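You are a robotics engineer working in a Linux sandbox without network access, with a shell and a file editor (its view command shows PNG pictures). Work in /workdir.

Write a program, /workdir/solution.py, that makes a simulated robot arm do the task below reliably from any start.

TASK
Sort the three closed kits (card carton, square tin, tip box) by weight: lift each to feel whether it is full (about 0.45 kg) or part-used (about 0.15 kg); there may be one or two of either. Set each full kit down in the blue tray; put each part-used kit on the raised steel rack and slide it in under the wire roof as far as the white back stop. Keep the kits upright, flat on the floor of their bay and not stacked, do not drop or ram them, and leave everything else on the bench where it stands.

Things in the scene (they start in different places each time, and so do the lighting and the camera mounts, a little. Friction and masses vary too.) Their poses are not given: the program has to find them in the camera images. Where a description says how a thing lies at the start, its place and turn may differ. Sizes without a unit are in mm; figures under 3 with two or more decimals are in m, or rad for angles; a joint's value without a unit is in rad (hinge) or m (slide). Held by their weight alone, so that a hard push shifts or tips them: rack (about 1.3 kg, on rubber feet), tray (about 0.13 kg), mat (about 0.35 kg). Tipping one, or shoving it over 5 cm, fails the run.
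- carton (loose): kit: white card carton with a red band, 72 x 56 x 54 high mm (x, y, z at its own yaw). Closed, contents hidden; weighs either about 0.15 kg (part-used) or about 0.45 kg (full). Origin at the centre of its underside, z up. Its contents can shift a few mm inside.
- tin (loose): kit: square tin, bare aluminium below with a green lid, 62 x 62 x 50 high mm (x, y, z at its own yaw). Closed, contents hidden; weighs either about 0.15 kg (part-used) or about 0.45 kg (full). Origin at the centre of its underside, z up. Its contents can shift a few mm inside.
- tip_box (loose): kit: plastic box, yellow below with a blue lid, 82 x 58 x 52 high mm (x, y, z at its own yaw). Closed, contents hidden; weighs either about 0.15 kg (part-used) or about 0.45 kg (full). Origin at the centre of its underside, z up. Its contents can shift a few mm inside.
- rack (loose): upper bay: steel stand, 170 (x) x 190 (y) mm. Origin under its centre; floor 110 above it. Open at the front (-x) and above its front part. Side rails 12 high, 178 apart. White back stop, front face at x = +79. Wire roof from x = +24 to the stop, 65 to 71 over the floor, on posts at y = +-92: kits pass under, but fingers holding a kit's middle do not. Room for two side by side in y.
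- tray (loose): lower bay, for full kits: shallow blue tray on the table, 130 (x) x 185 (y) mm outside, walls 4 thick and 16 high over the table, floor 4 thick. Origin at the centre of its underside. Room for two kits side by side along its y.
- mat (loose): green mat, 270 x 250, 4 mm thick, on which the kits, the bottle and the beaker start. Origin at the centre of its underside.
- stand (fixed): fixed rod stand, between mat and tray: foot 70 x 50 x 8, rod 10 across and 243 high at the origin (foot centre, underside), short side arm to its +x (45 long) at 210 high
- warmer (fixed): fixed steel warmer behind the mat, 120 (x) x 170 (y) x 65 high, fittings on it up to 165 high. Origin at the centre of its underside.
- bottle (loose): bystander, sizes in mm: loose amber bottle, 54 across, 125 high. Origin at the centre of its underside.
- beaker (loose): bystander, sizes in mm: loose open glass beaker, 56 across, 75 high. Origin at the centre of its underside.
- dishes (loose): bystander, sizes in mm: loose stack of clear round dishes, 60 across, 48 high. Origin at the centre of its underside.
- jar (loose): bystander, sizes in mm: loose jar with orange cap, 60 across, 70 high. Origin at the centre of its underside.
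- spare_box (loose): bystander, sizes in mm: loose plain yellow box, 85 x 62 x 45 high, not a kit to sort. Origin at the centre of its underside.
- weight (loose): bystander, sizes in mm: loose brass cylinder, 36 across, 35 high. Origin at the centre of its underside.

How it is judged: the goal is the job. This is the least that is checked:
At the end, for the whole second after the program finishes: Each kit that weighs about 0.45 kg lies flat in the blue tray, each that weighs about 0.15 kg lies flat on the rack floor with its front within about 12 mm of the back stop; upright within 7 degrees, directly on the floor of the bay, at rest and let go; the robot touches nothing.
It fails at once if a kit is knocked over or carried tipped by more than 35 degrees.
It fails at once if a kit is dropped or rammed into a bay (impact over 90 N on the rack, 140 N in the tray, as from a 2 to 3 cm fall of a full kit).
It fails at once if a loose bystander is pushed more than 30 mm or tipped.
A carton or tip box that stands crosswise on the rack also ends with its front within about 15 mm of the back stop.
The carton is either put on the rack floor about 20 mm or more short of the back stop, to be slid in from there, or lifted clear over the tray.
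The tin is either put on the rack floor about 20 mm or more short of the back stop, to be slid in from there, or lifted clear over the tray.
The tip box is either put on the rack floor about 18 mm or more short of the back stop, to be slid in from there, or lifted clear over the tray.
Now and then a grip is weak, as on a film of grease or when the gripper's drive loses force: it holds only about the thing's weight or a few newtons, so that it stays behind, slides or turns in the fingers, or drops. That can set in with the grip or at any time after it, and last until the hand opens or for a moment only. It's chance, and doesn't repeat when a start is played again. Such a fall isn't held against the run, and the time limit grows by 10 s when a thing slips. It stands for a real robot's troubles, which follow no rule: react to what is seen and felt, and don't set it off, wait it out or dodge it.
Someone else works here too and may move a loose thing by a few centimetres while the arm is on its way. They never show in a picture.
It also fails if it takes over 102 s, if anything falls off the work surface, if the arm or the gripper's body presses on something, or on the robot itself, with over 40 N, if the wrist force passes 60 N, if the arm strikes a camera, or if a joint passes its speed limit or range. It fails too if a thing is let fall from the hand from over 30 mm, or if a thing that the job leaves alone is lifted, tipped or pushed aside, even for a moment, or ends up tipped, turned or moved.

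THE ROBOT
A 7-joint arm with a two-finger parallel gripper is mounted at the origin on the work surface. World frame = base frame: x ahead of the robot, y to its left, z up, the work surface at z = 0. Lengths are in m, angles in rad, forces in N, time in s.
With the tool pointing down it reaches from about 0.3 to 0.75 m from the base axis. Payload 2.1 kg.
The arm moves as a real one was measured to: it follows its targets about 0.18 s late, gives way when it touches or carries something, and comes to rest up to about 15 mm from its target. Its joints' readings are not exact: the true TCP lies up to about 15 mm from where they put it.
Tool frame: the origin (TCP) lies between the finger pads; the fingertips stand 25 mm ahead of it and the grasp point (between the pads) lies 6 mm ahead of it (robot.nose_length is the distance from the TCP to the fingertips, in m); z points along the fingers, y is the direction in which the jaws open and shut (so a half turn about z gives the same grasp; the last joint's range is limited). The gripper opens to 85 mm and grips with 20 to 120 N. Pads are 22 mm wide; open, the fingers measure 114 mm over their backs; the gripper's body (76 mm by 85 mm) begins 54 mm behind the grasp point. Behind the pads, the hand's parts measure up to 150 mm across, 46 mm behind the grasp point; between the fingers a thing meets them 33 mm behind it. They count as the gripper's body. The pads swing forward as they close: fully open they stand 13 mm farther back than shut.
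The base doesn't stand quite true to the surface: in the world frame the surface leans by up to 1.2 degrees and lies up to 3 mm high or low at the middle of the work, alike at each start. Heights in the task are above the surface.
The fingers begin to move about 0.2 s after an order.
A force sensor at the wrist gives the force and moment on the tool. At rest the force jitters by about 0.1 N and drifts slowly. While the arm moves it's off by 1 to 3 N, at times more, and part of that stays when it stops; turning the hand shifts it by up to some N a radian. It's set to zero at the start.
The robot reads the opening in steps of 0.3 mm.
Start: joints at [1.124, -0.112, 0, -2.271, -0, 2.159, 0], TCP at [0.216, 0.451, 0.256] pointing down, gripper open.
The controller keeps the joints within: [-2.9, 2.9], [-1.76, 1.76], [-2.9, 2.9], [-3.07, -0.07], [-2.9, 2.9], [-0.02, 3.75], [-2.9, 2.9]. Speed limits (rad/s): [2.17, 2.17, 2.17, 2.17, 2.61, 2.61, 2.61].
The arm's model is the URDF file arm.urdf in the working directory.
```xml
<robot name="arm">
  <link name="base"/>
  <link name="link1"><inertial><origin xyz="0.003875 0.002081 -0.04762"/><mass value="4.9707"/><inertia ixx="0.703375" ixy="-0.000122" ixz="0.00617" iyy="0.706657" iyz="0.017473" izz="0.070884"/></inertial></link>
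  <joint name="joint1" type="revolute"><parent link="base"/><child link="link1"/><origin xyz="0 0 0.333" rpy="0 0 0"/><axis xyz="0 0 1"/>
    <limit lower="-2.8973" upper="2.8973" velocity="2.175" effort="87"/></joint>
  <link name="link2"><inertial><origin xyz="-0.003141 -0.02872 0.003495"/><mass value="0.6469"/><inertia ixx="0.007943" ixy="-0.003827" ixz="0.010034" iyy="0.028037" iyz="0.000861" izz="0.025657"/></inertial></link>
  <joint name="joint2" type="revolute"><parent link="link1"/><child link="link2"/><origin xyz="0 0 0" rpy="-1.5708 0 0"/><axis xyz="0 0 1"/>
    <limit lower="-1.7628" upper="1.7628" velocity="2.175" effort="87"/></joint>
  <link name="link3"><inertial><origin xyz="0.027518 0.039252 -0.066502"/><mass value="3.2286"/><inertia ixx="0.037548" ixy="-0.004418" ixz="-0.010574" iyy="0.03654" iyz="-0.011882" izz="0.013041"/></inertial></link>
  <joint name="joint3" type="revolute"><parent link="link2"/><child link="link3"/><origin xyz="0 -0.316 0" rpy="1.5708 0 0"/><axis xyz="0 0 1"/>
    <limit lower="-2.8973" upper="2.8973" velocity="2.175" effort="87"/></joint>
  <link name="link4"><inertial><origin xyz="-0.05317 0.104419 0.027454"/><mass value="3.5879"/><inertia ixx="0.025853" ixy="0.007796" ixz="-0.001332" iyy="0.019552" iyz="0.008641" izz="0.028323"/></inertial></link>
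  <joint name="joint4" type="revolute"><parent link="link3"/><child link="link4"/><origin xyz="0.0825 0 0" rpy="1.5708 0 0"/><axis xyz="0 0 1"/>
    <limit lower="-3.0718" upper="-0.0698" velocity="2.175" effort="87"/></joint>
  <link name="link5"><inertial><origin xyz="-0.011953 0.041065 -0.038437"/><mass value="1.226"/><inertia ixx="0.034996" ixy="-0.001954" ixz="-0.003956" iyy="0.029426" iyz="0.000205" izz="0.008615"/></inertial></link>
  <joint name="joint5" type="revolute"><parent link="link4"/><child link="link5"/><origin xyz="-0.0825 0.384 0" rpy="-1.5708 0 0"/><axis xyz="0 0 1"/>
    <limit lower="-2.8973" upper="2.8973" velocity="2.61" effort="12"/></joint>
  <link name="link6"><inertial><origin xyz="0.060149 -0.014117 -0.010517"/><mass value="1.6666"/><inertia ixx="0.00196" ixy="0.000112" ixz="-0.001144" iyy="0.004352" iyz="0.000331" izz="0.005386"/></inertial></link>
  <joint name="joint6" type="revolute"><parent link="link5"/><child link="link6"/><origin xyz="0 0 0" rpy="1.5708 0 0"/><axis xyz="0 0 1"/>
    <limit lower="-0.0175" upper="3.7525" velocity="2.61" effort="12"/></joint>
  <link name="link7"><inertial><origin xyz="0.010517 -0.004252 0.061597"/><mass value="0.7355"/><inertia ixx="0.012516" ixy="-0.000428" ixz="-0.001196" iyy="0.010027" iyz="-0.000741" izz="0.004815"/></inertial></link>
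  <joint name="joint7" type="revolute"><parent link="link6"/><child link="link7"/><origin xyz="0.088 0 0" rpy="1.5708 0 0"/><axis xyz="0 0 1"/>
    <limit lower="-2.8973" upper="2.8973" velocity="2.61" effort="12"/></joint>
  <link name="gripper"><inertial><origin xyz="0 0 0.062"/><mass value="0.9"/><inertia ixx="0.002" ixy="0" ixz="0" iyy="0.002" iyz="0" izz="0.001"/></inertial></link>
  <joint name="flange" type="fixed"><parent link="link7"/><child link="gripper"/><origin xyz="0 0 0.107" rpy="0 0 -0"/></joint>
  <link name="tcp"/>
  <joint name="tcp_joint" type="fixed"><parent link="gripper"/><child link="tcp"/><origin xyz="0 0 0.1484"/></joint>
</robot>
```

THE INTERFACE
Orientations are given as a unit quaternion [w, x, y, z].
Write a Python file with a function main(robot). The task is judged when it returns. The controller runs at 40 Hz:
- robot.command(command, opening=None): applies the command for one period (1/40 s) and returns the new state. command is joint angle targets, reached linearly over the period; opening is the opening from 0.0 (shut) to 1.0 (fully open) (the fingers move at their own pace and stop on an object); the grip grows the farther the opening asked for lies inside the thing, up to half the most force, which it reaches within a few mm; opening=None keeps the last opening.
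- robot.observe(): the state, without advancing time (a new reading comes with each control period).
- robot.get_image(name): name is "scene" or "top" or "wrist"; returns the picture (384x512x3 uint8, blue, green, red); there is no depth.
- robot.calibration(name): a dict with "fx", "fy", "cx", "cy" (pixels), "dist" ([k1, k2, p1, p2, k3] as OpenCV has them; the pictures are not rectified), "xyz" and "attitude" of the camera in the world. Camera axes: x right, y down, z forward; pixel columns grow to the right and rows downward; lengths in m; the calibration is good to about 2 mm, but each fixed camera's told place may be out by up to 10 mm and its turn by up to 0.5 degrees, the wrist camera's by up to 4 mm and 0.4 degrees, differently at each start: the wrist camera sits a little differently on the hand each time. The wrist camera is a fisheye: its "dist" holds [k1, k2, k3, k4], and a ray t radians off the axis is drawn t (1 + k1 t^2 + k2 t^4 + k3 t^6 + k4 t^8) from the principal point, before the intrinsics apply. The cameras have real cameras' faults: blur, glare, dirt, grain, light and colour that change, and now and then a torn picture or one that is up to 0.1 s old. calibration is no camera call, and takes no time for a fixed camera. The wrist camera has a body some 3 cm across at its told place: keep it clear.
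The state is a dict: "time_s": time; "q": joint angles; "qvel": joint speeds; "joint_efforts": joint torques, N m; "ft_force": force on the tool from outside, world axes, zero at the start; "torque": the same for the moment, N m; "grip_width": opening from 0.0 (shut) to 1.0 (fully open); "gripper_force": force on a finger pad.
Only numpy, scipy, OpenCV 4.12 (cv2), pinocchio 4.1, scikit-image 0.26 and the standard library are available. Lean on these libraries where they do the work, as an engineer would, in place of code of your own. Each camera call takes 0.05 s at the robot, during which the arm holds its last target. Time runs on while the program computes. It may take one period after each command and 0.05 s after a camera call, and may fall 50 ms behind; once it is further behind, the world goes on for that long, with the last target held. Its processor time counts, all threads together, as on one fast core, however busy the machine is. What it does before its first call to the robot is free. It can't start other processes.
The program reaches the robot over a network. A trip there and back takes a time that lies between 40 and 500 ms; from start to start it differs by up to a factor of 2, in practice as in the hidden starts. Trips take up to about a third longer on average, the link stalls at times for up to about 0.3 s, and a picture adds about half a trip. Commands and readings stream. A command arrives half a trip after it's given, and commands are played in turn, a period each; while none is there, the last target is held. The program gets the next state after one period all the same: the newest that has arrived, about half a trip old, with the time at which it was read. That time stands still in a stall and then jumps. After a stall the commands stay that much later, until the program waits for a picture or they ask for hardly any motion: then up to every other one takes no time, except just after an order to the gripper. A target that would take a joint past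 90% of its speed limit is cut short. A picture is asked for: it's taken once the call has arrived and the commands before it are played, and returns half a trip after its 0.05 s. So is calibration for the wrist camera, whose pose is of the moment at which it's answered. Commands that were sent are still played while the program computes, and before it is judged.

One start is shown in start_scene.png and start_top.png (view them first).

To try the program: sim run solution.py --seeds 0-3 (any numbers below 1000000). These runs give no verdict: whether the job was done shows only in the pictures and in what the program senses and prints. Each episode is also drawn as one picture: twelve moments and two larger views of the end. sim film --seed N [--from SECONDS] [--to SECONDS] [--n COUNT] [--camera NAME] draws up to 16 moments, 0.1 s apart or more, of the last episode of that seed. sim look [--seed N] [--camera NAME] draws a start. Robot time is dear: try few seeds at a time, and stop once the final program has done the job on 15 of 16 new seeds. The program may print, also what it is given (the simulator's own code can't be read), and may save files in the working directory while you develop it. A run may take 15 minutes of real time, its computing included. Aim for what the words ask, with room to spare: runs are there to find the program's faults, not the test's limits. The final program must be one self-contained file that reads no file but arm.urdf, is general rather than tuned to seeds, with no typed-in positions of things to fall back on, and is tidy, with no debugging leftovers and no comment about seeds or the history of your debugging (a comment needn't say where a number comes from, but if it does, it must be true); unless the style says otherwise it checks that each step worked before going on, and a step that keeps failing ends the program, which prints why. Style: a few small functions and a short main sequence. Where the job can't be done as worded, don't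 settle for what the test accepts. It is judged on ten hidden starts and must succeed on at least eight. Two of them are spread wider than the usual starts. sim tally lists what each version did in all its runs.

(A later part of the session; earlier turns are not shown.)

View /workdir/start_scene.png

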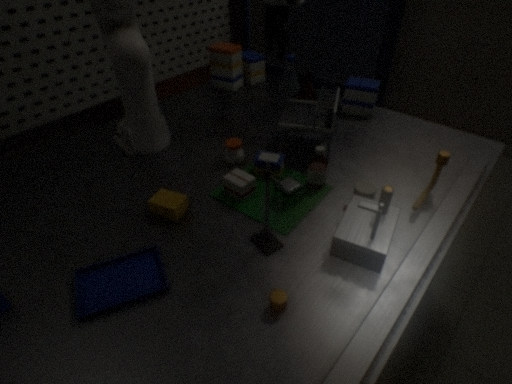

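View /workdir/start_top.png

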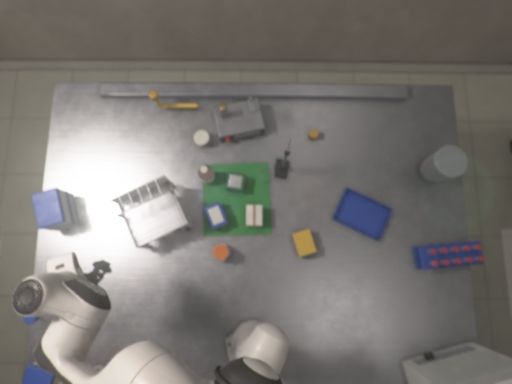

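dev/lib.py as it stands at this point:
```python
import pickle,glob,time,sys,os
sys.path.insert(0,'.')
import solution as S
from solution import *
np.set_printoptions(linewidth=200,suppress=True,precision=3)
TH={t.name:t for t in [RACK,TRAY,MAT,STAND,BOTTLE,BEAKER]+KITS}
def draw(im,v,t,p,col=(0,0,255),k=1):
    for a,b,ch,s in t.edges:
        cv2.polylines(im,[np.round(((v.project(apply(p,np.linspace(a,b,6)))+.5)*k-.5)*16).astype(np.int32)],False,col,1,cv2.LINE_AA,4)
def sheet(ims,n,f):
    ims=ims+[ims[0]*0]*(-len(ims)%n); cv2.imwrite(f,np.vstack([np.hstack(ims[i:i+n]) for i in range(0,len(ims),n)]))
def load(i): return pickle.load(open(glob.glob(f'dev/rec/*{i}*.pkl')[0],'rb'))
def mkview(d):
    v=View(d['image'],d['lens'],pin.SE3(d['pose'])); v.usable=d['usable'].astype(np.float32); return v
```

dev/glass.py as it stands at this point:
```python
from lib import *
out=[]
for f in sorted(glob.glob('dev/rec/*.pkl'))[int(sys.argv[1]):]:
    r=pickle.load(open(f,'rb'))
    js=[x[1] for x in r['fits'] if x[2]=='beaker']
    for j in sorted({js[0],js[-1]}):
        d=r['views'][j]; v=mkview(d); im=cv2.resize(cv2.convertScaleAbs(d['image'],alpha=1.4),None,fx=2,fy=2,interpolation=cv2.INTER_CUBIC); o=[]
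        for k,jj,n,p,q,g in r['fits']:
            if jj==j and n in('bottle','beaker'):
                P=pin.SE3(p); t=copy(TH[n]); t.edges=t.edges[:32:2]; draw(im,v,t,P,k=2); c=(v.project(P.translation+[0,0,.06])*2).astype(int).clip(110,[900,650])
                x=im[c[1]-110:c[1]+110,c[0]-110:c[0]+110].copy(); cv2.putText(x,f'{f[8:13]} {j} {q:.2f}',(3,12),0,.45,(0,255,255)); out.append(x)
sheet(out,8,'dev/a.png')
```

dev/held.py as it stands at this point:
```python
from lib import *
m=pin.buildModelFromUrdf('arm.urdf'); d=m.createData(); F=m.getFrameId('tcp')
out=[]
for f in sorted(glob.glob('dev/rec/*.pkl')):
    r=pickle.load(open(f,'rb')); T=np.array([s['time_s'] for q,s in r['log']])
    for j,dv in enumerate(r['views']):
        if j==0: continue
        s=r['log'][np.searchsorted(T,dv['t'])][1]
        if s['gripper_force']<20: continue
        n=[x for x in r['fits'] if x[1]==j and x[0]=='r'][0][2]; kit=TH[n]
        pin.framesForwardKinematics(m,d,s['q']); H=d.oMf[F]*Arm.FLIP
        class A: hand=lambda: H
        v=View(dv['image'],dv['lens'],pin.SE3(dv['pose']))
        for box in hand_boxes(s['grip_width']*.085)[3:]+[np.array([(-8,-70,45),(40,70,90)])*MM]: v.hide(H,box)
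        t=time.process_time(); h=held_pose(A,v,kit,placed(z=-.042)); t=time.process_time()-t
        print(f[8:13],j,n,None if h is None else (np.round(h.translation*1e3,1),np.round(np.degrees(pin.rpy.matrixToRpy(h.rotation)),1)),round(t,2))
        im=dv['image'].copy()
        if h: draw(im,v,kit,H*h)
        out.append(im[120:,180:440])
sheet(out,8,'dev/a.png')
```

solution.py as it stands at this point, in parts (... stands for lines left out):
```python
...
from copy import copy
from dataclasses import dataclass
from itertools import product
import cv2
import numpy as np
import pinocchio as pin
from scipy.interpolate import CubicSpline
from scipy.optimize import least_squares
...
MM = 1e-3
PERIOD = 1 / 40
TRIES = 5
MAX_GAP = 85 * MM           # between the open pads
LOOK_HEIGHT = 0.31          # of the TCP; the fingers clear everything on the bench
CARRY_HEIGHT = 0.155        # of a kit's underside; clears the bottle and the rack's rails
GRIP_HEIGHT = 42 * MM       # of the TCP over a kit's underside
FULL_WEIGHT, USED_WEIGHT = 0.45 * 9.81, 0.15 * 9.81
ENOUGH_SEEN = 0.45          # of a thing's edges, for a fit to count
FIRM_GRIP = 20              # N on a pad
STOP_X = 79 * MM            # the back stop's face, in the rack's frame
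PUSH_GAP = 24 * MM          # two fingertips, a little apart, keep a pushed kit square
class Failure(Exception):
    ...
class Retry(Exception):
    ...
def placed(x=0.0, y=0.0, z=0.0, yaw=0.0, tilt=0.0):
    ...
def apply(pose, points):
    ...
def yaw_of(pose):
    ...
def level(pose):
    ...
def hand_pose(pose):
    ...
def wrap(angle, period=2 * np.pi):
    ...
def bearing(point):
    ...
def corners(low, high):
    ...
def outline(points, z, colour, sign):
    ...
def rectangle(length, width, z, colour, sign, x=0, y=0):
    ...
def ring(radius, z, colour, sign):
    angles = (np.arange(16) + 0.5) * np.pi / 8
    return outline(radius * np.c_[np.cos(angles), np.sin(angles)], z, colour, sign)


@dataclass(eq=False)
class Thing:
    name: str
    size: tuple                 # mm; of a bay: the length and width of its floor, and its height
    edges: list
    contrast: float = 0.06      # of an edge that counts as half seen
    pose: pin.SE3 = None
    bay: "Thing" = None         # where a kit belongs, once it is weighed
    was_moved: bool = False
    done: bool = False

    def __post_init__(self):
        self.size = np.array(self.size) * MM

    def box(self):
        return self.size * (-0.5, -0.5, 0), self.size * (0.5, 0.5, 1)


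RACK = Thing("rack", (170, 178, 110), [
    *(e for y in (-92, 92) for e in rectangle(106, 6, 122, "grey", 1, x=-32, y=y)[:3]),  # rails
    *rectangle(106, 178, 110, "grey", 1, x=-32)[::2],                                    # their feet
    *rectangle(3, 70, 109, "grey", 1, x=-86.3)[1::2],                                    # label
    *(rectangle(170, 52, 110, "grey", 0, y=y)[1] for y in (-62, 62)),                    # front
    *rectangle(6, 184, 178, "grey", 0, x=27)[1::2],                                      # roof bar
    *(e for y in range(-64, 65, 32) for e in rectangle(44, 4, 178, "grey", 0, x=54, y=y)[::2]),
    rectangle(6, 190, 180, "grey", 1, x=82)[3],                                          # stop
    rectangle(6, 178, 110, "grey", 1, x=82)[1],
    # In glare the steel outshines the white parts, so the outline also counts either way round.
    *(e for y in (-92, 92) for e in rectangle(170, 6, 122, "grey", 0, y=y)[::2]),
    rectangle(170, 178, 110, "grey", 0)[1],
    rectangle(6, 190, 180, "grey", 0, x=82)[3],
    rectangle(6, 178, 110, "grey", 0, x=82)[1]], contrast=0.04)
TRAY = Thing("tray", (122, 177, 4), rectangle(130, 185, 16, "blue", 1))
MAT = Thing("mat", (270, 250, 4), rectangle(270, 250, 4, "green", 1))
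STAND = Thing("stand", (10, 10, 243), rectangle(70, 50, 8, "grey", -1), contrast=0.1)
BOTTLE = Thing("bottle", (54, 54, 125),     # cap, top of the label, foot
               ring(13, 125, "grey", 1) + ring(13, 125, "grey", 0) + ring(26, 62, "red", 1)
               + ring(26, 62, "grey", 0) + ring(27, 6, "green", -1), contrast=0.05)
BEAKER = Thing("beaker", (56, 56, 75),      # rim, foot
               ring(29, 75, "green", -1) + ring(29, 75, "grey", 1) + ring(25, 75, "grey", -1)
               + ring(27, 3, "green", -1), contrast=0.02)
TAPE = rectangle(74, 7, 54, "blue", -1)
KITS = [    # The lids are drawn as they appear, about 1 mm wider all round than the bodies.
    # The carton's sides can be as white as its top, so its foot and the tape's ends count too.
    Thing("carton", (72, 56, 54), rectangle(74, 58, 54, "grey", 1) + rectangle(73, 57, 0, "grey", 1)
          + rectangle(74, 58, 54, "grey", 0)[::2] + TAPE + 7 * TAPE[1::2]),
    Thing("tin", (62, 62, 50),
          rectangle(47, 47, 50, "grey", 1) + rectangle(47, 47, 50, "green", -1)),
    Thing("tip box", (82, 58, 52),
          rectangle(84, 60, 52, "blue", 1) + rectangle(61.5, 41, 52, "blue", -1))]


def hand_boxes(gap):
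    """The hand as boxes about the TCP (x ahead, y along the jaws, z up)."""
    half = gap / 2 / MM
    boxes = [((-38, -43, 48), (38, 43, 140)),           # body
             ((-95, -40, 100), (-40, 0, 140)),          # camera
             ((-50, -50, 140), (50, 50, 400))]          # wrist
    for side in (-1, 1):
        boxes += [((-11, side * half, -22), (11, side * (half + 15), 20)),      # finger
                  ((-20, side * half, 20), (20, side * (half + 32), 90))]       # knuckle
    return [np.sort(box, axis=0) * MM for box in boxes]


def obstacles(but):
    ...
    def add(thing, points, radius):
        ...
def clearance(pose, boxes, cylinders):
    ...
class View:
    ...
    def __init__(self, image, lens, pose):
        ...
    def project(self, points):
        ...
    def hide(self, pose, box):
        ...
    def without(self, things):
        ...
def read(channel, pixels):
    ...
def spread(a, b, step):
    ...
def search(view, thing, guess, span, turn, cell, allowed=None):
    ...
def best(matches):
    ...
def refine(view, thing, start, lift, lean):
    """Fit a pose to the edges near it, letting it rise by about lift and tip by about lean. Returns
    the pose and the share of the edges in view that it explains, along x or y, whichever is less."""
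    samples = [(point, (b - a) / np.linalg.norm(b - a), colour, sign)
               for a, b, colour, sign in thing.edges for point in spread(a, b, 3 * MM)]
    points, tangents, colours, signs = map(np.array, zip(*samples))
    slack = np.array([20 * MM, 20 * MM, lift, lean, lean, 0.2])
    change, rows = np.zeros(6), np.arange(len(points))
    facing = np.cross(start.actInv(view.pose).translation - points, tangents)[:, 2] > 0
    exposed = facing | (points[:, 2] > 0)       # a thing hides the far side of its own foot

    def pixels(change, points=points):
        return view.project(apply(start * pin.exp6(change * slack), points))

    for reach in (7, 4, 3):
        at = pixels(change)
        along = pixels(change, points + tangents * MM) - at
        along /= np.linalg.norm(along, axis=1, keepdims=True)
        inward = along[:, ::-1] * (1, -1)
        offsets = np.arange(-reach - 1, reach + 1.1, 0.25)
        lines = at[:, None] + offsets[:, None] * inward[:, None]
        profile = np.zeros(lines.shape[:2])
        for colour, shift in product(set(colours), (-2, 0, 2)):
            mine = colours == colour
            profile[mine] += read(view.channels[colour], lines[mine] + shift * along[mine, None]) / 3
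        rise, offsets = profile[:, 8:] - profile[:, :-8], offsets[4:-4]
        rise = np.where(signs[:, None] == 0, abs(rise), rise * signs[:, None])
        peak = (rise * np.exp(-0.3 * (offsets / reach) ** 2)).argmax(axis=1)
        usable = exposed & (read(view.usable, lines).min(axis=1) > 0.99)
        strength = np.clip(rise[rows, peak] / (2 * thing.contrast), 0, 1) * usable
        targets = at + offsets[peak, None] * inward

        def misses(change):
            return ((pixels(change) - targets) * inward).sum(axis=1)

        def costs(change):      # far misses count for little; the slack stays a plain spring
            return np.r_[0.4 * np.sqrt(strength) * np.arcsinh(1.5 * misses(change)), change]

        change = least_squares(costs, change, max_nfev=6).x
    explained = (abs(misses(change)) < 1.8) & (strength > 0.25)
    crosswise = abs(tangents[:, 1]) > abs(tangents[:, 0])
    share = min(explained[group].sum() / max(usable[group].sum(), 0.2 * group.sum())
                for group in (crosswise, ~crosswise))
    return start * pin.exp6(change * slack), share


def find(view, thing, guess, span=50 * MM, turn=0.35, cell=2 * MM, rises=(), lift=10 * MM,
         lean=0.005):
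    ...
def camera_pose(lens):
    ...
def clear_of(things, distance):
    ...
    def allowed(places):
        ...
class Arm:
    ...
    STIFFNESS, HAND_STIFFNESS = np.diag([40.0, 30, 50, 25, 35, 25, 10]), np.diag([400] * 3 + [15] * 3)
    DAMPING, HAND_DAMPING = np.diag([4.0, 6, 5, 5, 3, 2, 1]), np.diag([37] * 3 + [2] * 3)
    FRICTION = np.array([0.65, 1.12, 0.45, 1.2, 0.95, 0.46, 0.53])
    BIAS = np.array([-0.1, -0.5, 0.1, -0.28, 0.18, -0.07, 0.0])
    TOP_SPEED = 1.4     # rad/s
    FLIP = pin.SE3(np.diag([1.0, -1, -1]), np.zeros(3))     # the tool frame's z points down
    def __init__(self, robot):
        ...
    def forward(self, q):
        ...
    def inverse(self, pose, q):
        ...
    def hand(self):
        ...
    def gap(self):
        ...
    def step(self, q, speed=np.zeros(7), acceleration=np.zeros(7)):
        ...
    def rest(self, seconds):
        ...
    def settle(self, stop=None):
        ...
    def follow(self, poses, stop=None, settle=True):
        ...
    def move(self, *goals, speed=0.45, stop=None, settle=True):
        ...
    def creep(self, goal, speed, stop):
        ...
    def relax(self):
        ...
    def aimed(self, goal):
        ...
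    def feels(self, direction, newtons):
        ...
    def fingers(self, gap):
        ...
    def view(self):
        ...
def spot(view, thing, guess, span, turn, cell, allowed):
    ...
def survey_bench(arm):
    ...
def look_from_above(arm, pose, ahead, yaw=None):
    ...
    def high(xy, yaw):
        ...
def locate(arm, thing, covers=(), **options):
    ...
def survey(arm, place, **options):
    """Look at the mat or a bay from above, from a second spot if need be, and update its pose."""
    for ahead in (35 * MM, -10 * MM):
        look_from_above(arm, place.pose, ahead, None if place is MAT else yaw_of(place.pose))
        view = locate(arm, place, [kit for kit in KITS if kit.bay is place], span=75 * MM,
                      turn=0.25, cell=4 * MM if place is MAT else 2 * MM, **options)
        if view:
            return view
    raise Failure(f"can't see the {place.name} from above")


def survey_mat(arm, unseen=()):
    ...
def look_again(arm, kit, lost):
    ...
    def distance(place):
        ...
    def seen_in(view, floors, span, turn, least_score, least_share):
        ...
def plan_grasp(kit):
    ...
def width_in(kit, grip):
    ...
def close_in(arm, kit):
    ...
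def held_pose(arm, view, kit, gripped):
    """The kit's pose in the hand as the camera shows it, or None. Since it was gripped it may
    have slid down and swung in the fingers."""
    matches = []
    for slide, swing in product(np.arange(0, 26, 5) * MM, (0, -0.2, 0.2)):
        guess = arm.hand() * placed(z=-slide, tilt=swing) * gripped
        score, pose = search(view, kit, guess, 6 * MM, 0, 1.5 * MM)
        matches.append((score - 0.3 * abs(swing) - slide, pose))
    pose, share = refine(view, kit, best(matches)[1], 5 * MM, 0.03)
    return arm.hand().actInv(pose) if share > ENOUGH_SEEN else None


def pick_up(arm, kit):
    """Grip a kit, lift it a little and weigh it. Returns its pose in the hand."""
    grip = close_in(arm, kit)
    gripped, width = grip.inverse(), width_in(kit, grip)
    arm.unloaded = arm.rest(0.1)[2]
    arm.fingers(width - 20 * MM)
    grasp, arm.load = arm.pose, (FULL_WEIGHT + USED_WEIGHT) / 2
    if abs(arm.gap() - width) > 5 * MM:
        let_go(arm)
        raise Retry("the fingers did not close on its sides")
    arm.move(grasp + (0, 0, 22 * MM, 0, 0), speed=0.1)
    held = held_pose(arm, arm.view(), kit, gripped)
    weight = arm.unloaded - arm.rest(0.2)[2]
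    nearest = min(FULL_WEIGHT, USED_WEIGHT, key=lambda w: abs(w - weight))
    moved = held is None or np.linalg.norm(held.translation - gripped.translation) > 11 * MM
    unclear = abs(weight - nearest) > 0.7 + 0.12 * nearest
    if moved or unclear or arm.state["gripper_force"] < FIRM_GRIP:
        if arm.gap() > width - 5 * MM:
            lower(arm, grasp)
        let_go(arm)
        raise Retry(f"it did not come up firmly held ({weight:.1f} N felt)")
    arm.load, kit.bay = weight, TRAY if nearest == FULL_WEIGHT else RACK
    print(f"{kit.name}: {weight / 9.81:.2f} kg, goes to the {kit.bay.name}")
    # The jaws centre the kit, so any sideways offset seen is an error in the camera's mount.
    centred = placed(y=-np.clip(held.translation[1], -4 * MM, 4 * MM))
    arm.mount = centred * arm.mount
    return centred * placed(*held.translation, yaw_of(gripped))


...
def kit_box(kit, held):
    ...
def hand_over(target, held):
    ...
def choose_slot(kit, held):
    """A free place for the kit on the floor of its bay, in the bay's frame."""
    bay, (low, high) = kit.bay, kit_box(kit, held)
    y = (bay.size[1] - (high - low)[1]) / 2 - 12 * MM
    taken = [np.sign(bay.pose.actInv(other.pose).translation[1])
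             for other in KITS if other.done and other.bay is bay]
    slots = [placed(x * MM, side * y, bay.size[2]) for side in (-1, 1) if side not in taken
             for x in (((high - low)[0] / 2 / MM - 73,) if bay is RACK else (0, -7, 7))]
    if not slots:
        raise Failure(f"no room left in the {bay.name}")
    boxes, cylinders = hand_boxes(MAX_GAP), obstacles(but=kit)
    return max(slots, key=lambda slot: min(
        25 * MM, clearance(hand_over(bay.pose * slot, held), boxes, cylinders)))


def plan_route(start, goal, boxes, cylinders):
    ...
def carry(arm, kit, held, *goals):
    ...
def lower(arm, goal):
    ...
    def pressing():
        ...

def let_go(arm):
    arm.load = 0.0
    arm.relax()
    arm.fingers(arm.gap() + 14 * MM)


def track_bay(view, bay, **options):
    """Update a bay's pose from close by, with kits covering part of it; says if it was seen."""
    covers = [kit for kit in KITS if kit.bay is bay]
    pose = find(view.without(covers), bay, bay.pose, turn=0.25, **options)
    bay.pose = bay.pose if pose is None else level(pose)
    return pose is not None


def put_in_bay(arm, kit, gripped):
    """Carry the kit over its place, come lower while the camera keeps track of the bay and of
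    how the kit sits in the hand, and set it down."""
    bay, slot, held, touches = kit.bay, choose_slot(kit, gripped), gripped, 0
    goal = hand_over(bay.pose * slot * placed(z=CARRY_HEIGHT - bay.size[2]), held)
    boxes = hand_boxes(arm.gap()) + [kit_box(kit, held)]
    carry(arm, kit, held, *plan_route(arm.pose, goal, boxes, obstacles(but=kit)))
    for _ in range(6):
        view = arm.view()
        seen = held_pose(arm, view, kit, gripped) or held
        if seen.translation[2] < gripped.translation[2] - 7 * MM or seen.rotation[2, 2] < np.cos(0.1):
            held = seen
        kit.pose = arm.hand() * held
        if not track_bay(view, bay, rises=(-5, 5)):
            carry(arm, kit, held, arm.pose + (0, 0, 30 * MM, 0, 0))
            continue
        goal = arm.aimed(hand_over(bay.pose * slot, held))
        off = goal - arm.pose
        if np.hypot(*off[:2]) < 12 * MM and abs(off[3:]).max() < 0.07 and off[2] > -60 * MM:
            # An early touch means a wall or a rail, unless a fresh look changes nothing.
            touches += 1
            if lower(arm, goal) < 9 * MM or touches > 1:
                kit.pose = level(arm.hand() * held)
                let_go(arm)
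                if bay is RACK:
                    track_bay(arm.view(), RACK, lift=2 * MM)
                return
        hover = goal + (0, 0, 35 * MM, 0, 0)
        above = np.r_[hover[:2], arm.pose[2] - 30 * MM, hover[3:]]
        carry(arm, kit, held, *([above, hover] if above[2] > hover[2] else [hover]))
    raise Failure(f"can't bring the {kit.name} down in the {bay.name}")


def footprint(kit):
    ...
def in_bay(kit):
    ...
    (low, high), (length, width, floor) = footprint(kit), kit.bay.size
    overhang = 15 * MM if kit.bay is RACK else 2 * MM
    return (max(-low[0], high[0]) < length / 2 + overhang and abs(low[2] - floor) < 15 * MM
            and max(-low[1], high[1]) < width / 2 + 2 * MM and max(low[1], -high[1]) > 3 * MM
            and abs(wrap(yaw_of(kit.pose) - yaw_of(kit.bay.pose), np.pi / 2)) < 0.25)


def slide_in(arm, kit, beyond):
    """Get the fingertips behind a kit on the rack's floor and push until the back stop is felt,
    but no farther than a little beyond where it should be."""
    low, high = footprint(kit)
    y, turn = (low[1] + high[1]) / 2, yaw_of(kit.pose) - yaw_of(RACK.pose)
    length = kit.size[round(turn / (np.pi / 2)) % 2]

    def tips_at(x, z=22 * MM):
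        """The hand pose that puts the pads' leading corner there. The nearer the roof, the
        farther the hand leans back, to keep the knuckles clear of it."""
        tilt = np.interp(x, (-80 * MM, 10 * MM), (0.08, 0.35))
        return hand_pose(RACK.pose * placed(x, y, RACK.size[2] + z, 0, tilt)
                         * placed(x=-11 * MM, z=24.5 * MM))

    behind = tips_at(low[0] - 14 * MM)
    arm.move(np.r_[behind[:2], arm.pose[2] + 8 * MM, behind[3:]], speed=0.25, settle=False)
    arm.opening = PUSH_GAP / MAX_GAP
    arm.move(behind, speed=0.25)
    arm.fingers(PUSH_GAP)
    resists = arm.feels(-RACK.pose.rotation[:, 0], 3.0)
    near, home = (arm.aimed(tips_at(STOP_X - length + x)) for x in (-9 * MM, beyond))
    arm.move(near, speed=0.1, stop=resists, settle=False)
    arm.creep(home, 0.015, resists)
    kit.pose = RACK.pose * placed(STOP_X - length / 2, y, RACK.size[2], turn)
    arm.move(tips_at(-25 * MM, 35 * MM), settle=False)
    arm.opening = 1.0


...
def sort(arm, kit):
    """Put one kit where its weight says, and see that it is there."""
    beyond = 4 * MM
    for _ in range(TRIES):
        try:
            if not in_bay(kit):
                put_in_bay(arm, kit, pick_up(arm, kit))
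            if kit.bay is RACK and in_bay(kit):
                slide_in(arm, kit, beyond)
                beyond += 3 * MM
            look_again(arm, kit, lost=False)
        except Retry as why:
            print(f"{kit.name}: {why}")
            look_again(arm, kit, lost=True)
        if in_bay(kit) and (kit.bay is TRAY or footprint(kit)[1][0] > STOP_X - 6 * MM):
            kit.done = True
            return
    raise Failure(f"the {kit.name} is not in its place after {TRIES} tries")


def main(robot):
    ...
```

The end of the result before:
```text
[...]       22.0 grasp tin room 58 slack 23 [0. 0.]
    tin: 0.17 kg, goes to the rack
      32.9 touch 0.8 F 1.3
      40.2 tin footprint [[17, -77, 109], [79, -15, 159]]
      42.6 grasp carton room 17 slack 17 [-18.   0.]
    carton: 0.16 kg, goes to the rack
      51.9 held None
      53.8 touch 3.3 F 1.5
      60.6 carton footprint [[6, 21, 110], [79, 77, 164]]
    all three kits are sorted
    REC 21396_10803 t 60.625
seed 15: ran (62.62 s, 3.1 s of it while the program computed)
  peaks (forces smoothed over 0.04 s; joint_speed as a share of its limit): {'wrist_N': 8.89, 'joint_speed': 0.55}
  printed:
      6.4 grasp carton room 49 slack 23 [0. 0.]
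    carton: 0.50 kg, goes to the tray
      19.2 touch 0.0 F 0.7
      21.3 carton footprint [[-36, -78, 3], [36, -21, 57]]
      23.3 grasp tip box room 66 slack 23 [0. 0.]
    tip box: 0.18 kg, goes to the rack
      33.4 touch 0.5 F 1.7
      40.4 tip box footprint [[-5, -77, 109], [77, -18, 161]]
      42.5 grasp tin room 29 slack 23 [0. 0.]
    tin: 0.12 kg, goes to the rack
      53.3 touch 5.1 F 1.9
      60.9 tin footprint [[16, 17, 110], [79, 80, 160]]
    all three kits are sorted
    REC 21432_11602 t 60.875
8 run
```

```bash
cd /workdir; cat > dev/low.py <<'E'
from lib import *
out=[]
for f in sorted(glob.glob('dev/rec/*.pkl')):
    if f[8:13]<sys.argv[1]: continue
    r=pickle.load(open(f,'rb'))
    for k,j,n,p,q,g in r['fits']:
        if k=='r' and q<float(sys.argv[2]) and n!='stand':
            d=r['views'][j]; v=mkview(d); im=d['image'].copy(); draw(im,v,TH[n],pin.SE3(p)); im[v.usable==0,0]//=2; cv2.putText(im,f"{f[8:13]} {j} t={d['t']:.0f} {n} {q:.2f}",(5,14),0,.5,(0,255,255)); out.append(im)
print(len(out)); sheet(out[:16],4,'dev/a.png')
E
python dev/low.py 20400 .56; ls -t pics | head -8
```

View /workdir/dev/a.png

```text
27
film_25_15.png
film_25_14.png
film_25_13.png
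film_25_12.png
film_25_11.png
film_25_10.png
film_25_9.png
film_25_7.png
```

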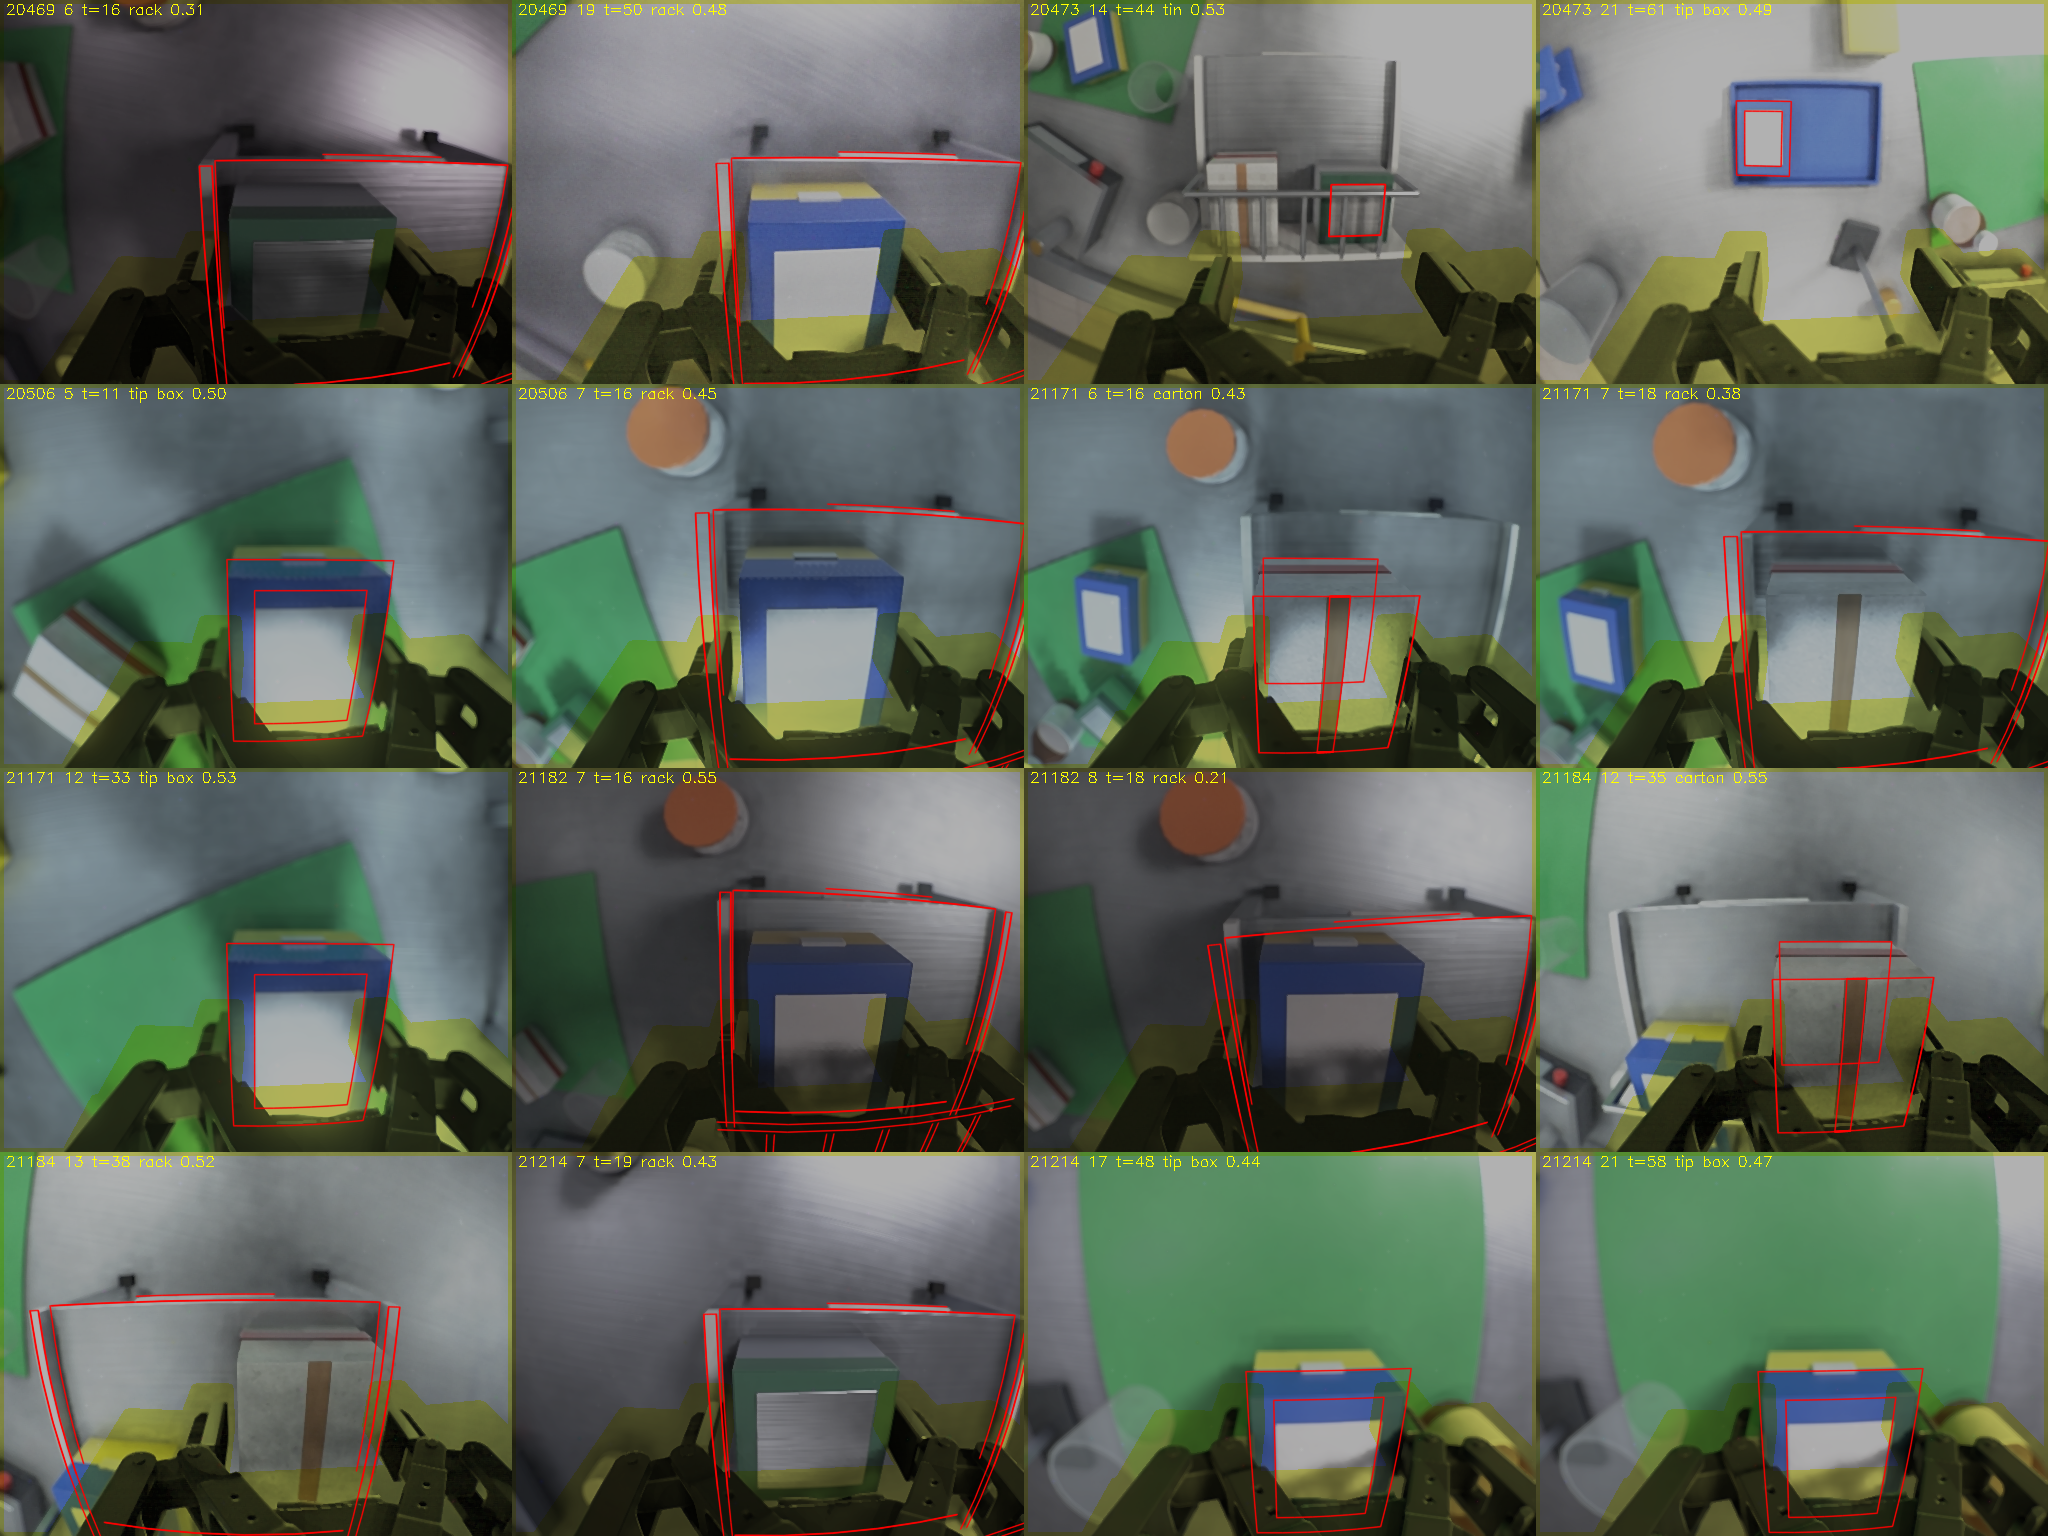

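```bash
cd /workdir; python - <<'E'
exec(open('dev/ed.py').read())
rep('''          rectangle(84, 60, 52, "blue", 1) + rectangle(61.5, 41, 52, "blue", -1))]''','''          rectangle(84, 60, 52, "blue", 1) + rectangle(83, 59, 30, "blue", 1)
          + rectangle(61.5, 41, 52, "blue", -1) + rectangle(61.5, 41, 52, "grey", 1))]''')
rep('''    exposed = facing | (points[:, 2] > 0)       # a thing hides the far side of its own foot
''','''    exposed = facing | (points[:, 2] >= thing.size[2])      # a thing hides its far, lower edges
''')
rep('rectangle(3, 70, 109,','rectangle(3, 70, 110,')
rep('Thing("stand", (10, 10, 243)','Thing("stand", (70, 50, 8)')
rep("    return arm.hand().actInv(pose) if share > ENOUGH_SEEN else None","    return arm.hand().actInv(pose) if share > 0.35 else None")
between('def track_bay','def put_in_bay','')
rep('''        if not track_bay(view, bay, rises=(-5, 5)):
            carry(arm, kit, held, arm.pose + (0, 0, 30 * MM, 0, 0))
            continue
''','''        seen = find(view.without(kits_for(bay)), bay, bay.pose, turn=0.25, rises=(-5, 5))
        if seen is None:
            carry(arm, kit, held, arm.pose + (0, 0, 30 * MM, 0, 0))
            continue
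        bay.pose = level(seen)
''')
rep('''                let_go(arm)
                if bay is RACK:
                    track_bay(arm.view(), RACK, lift=2 * MM)
                return
''','''                return let_go(arm)
''')
rep("[kit for kit in KITS if kit.bay is place]","kits_for(place)")
rep('''def hand_boxes''','''def kits_for(bay):
    return [kit for kit in KITS if kit.bay is bay]


def hand_boxes''')
rep("for other in KITS if other.done and other.bay is bay]","for other in kits_for(bay) if other.done]")
rep('''def slide_in''','''def rack_has_stayed(arm):
    """Whether a look from close by still matches the rack best where it was."""
    pose = search(arm.view().without(kits_for(RACK)), RACK, RACK.pose, 40 * MM, 0.1, 2 * MM)[1]
    return np.linalg.norm(pose.translation - RACK.pose.translation) < 7 * MM


def slide_in''')
rep('''                put_in_bay(arm, kit, pick_up(arm, kit))
''','''                put_in_bay(arm, kit, pick_up(arm, kit))
                if kit.bay is RACK and not rack_has_stayed(arm):
                    look_again(arm, kit, lost=False)
''')
save()
E
cat > dev/stress.py <<'E'
from lib import *
from multiprocessing import Pool
def job(f):
    rng=np.random.default_rng(0); r=pickle.load(open(f,'rb')); out=[]
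    for k,j,n,p,q,g in r['fits']:
        if k!='r' or n=='stand': continue
        d=r['views'][j]; v=mkview(d); P=level(pin.SE3(p)); cz=d['pose'][2,3]; t=TH[n]
        ks=[x for x in r['fits'] if x[1]==j and x[0]=='r' and TH[x[2]] in KITS]
        if t in(RACK,TRAY):
            for x in ks: v.hide(pin.SE3(x[3]),TH[x[2]].box())
            if not ks and cz<.3: continue
            kind='high' if cz>.4 else 'hover'; opt=dict(turn=.25,rises=(-5,5)); sh=.035
        elif t in KITS:
            if cz-p[2,3]<.19: continue
            kind='high' if cz>.4 else 'hover'; opt=dict(span=.06,turn=.5,lift=.001) if cz>.4 else dict(span=.035,turn=.3,rises=(-6,6)); sh=.025
        else: continue
        a=rng.uniform(0,7); G=P*placed(sh*np.cos(a),sh*np.sin(a),rng.uniform(-.003,.003)*(kind=='hover'),rng.uniform(-.1,.1))
        R=find(v,t,G,**opt); e=99 if R is None else np.linalg.norm((R.translation-P.translation)[:2])*1e3
        out.append((n,kind,round(float(e),1),f[8:13],j))
    return out
if __name__=='__main__':
    res=sum(Pool(4).map(job,[f for f in sorted(glob.glob('dev/rec/*.pkl')) if f[8:13]>sys.argv[1]]),[])
    for key in sorted({x[:2] for x in res}):
        l=sorted([x[2:] for x in res if x[:2]==key])[::-1]; print(key,len(l),l[:5])
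E
OMP_NUM_THREADS=1 python dev/stress.py 20400; sed -i 's/placed(z=-.042))/placed(x=round((H.actInv(pin.SE3([x for x in r["fits"] if x[1]==j and x[0]=="s"][0][5]))).translation[0],3),z=-.042))/; s/sorted(glob.glob(.dev.rec.\*.pkl.))/sorted(glob.glob("dev\/rec\/*.pkl"))[6:]/' dev/held.py; python dev/held.py | grep 'tip box\|None'
```

```text
('carton', 'high') 37 [(0.7, '21397', 8), (0.3, '21399', 14), (0.3, '20473', 2), (0.2, '21214', 9), (0.2, '21214', 2)]
('carton', 'hover') 17 [(0.6, '20469', 3), (0.5, '21432', 3), (0.4, '20469', 10), (0.3, '21171', 3), (0.2, '21399', 10)]
('rack', 'high') 37 [(0.4, '21396', 22), (0.4, '20473', 14), (0.4, '20469', 13), (0.3, '21432', 20), (0.3, '21399', 8)]
('rack', 'hover') 28 [(99.0, '21397', 6), (99.0, '21182', 7), (5.7, '20469', 18), (3.5, '21397', 12), (2.0, '21399', 12)]
('tin', 'high') 41 [(0.2, '21397', 14), (0.2, '20473', 14), (0.2, '20473', 8), (0.1, '21432', 20), (0.1, '21432', 15)]
('tin', 'hover') 17 [(0.1, '21399', 16), (0.1, '20473', 9), (0.1, '20469', 16), (0.0, '21432', 16), (0.0, '21397', 10)]
('tip box', 'high') 44 [(0.8, '21214', 25), (0.7, '21182', 2), (0.7, '20473', 21), (0.6, '21432', 14), (0.6, '21397', 2)]
('tip box', 'hover') 25 [(0.8, '21184', 3), (0.7, '21214', 16), (0.7, '21184', 4), (0.6, '20469', 16), (0.5, '21432', 10)]
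('tray', 'high') 16 [(0.3, '21432', 8), (0.2, '21396', 8), (0.2, '21171', 21), (0.2, '20469', 20), (0.2, '20469', 8)]
('tray', 'hover') 32 [(0.1, '20567', 12), (0.1, '20567', 11), (0.1, '20469', 19), (0.0, '21432', 7), (0.0, '21432', 6)]
20469 11 tip box (array([ -1.6,  -0.5, -43.9]), array([-0.4,  1.2,  0.3])) 0.27
20469 12 tip box (array([ -1. ,   0.9, -51.7]), array([0.6, 1.5, 0.5])) 0.28
20469 17 tip box (array([ -0.7,  -0.4, -42.1]), array([-0.2,  0.9, -0.1])) 0.3
20469 18 tip box (array([ -1.6,   0.7, -42.4]), array([-0. ,  2.1, -0.1])) 0.32
20469 19 tip box (array([ -1.1,   0.1, -41.5]), array([-0.4,  1.1, -0.4])) 0.31
20469 17 tip box (array([  8.6,  -0.7, -42.4]), array([-0.4,  1.1,  0.2])) 0.29
20469 18 tip box (array([  8.6,   0.5, -44.8]), array([-0.1,  2.5,  0.4])) 0.32
20473 18 tip box (array([-11.7,  -0.1, -43.1]), array([-0.7,  0.3, -0.3])) 0.29
20473 19 tip box (array([-12.1,   1. , -45.2]), array([-0. ,  1.6, -0.1])) 0.25
20473 20 tip box (array([-11.2,   0.5, -43.9]), array([-0.2,  0.2, -0.5])) 0.29
20506 5 tip box (array([ -1.9,  -0.4, -44.7]), array([-0.5,  2.4, -0. ])) 0.3
20506 6 tip box (array([ -1.4,   0.3, -45.4]), array([0. , 2.6, 0.5])) 0.32
20567 16 tip box (array([ -1.3,  -0.6, -43.2]), array([-0.7,  0.9, -0.3])) 0.26
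20567 17 tip box (array([ -1.5,   0.7, -43.6]), array([-0.2,  1.5,  0.1])) 0.28
20567 18 tip box (array([ -1.6,   0.3, -43.3]), array([-0.5,  1.4, -0.2])) 0.32
21171 12 tip box (array([ -1.8,  -1.1, -45.1]), array([-0.7,  2.5, -0. ])) 0.33
21171 13 tip box (array([ -2.2,   0.1, -45.6]), array([-0.1,  3.3,  0.5])) 0.34
21182 5 tip box (array([ -1.9,   2.1, -42. ]), array([-0.7,  2. , -0.3])) 0.21
21182 6 tip box (array([ -1.7,   0.1, -41.3]), array([-0.6,  1.9, -0.4])) 0.16
21182 7 tip box (array([ -1.9,   0.1, -40.6]), array([-0.6,  1.7, -0.5])) 0.26
21184 5 tip box (array([ -1. ,   1.5, -44.1]), array([-0.6,  2. , -0.3])) 0.29
21184 6 tip box (array([ -1.3,   0.2, -42.7]), array([-0.2,  2. , -0.1])) 0.3
21214 17 tip box (array([ 15.7,  -0.8, -40.5]), array([-0.8,  1.6,  0.2])) 0.3
21214 21 tip box (array([ 15.7,  -0.8, -40.5]), array([-0.6,  1.7,  0.1])) 0.28
21214 22 tip box (array([ 12.1,   0.8, -46. ]), array([0.6, 7.8, 0.9])) 0.29
21214 23 tip box (array([ 12.2,   0.4, -45.6]), array([0.3, 7.5, 0.6])) 0.29
21396 5 tip box (array([ -2.4,   0.7, -42.1]), array([-1.4,  2.4, -0.2])) 0.3
21396 6 tip box (array([ -2.4,   0.9, -41.2]), array([-0.4,  2.4,  0.6])) 0.3
21396 7 tip box (array([ -2.8,   0.3, -38.9]), array([-0.8,  1.8, -0.1])) 0.29
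21396 20 carton None 0.3
21397 18 tip box (array([ -2.1,  -0.8, -41.8]), array([-0.6,  1.7, -0.3])) 0.27
21397 19 tip box (array([ -1.2,   1.4, -44. ]), array([0.3, 1.6, 0.4])) 0.32
21397 20 tip box (array([ -1.9,   0.8, -42.7]), array([-0. ,  1.7, -0.3])) 0.3
21399 5 tip box (array([ -0.7,   0. , -42.8]), array([-0.8,  1.1, -0.1])) 0.29
21399 6 tip box (array([ -0.8,  -0.5, -43.2]), array([-1.1,  1.5, -0.2])) 0.26
21432 11 tip box (array([ -2.5,  -1. , -43.3]), array([-0.7,  1.5, -0.2])) 0.32
21432 12 tip box (array([ -2.6,  -1.1, -43. ]), array([-1.4,  1.7, -0.6])) 0.3
```

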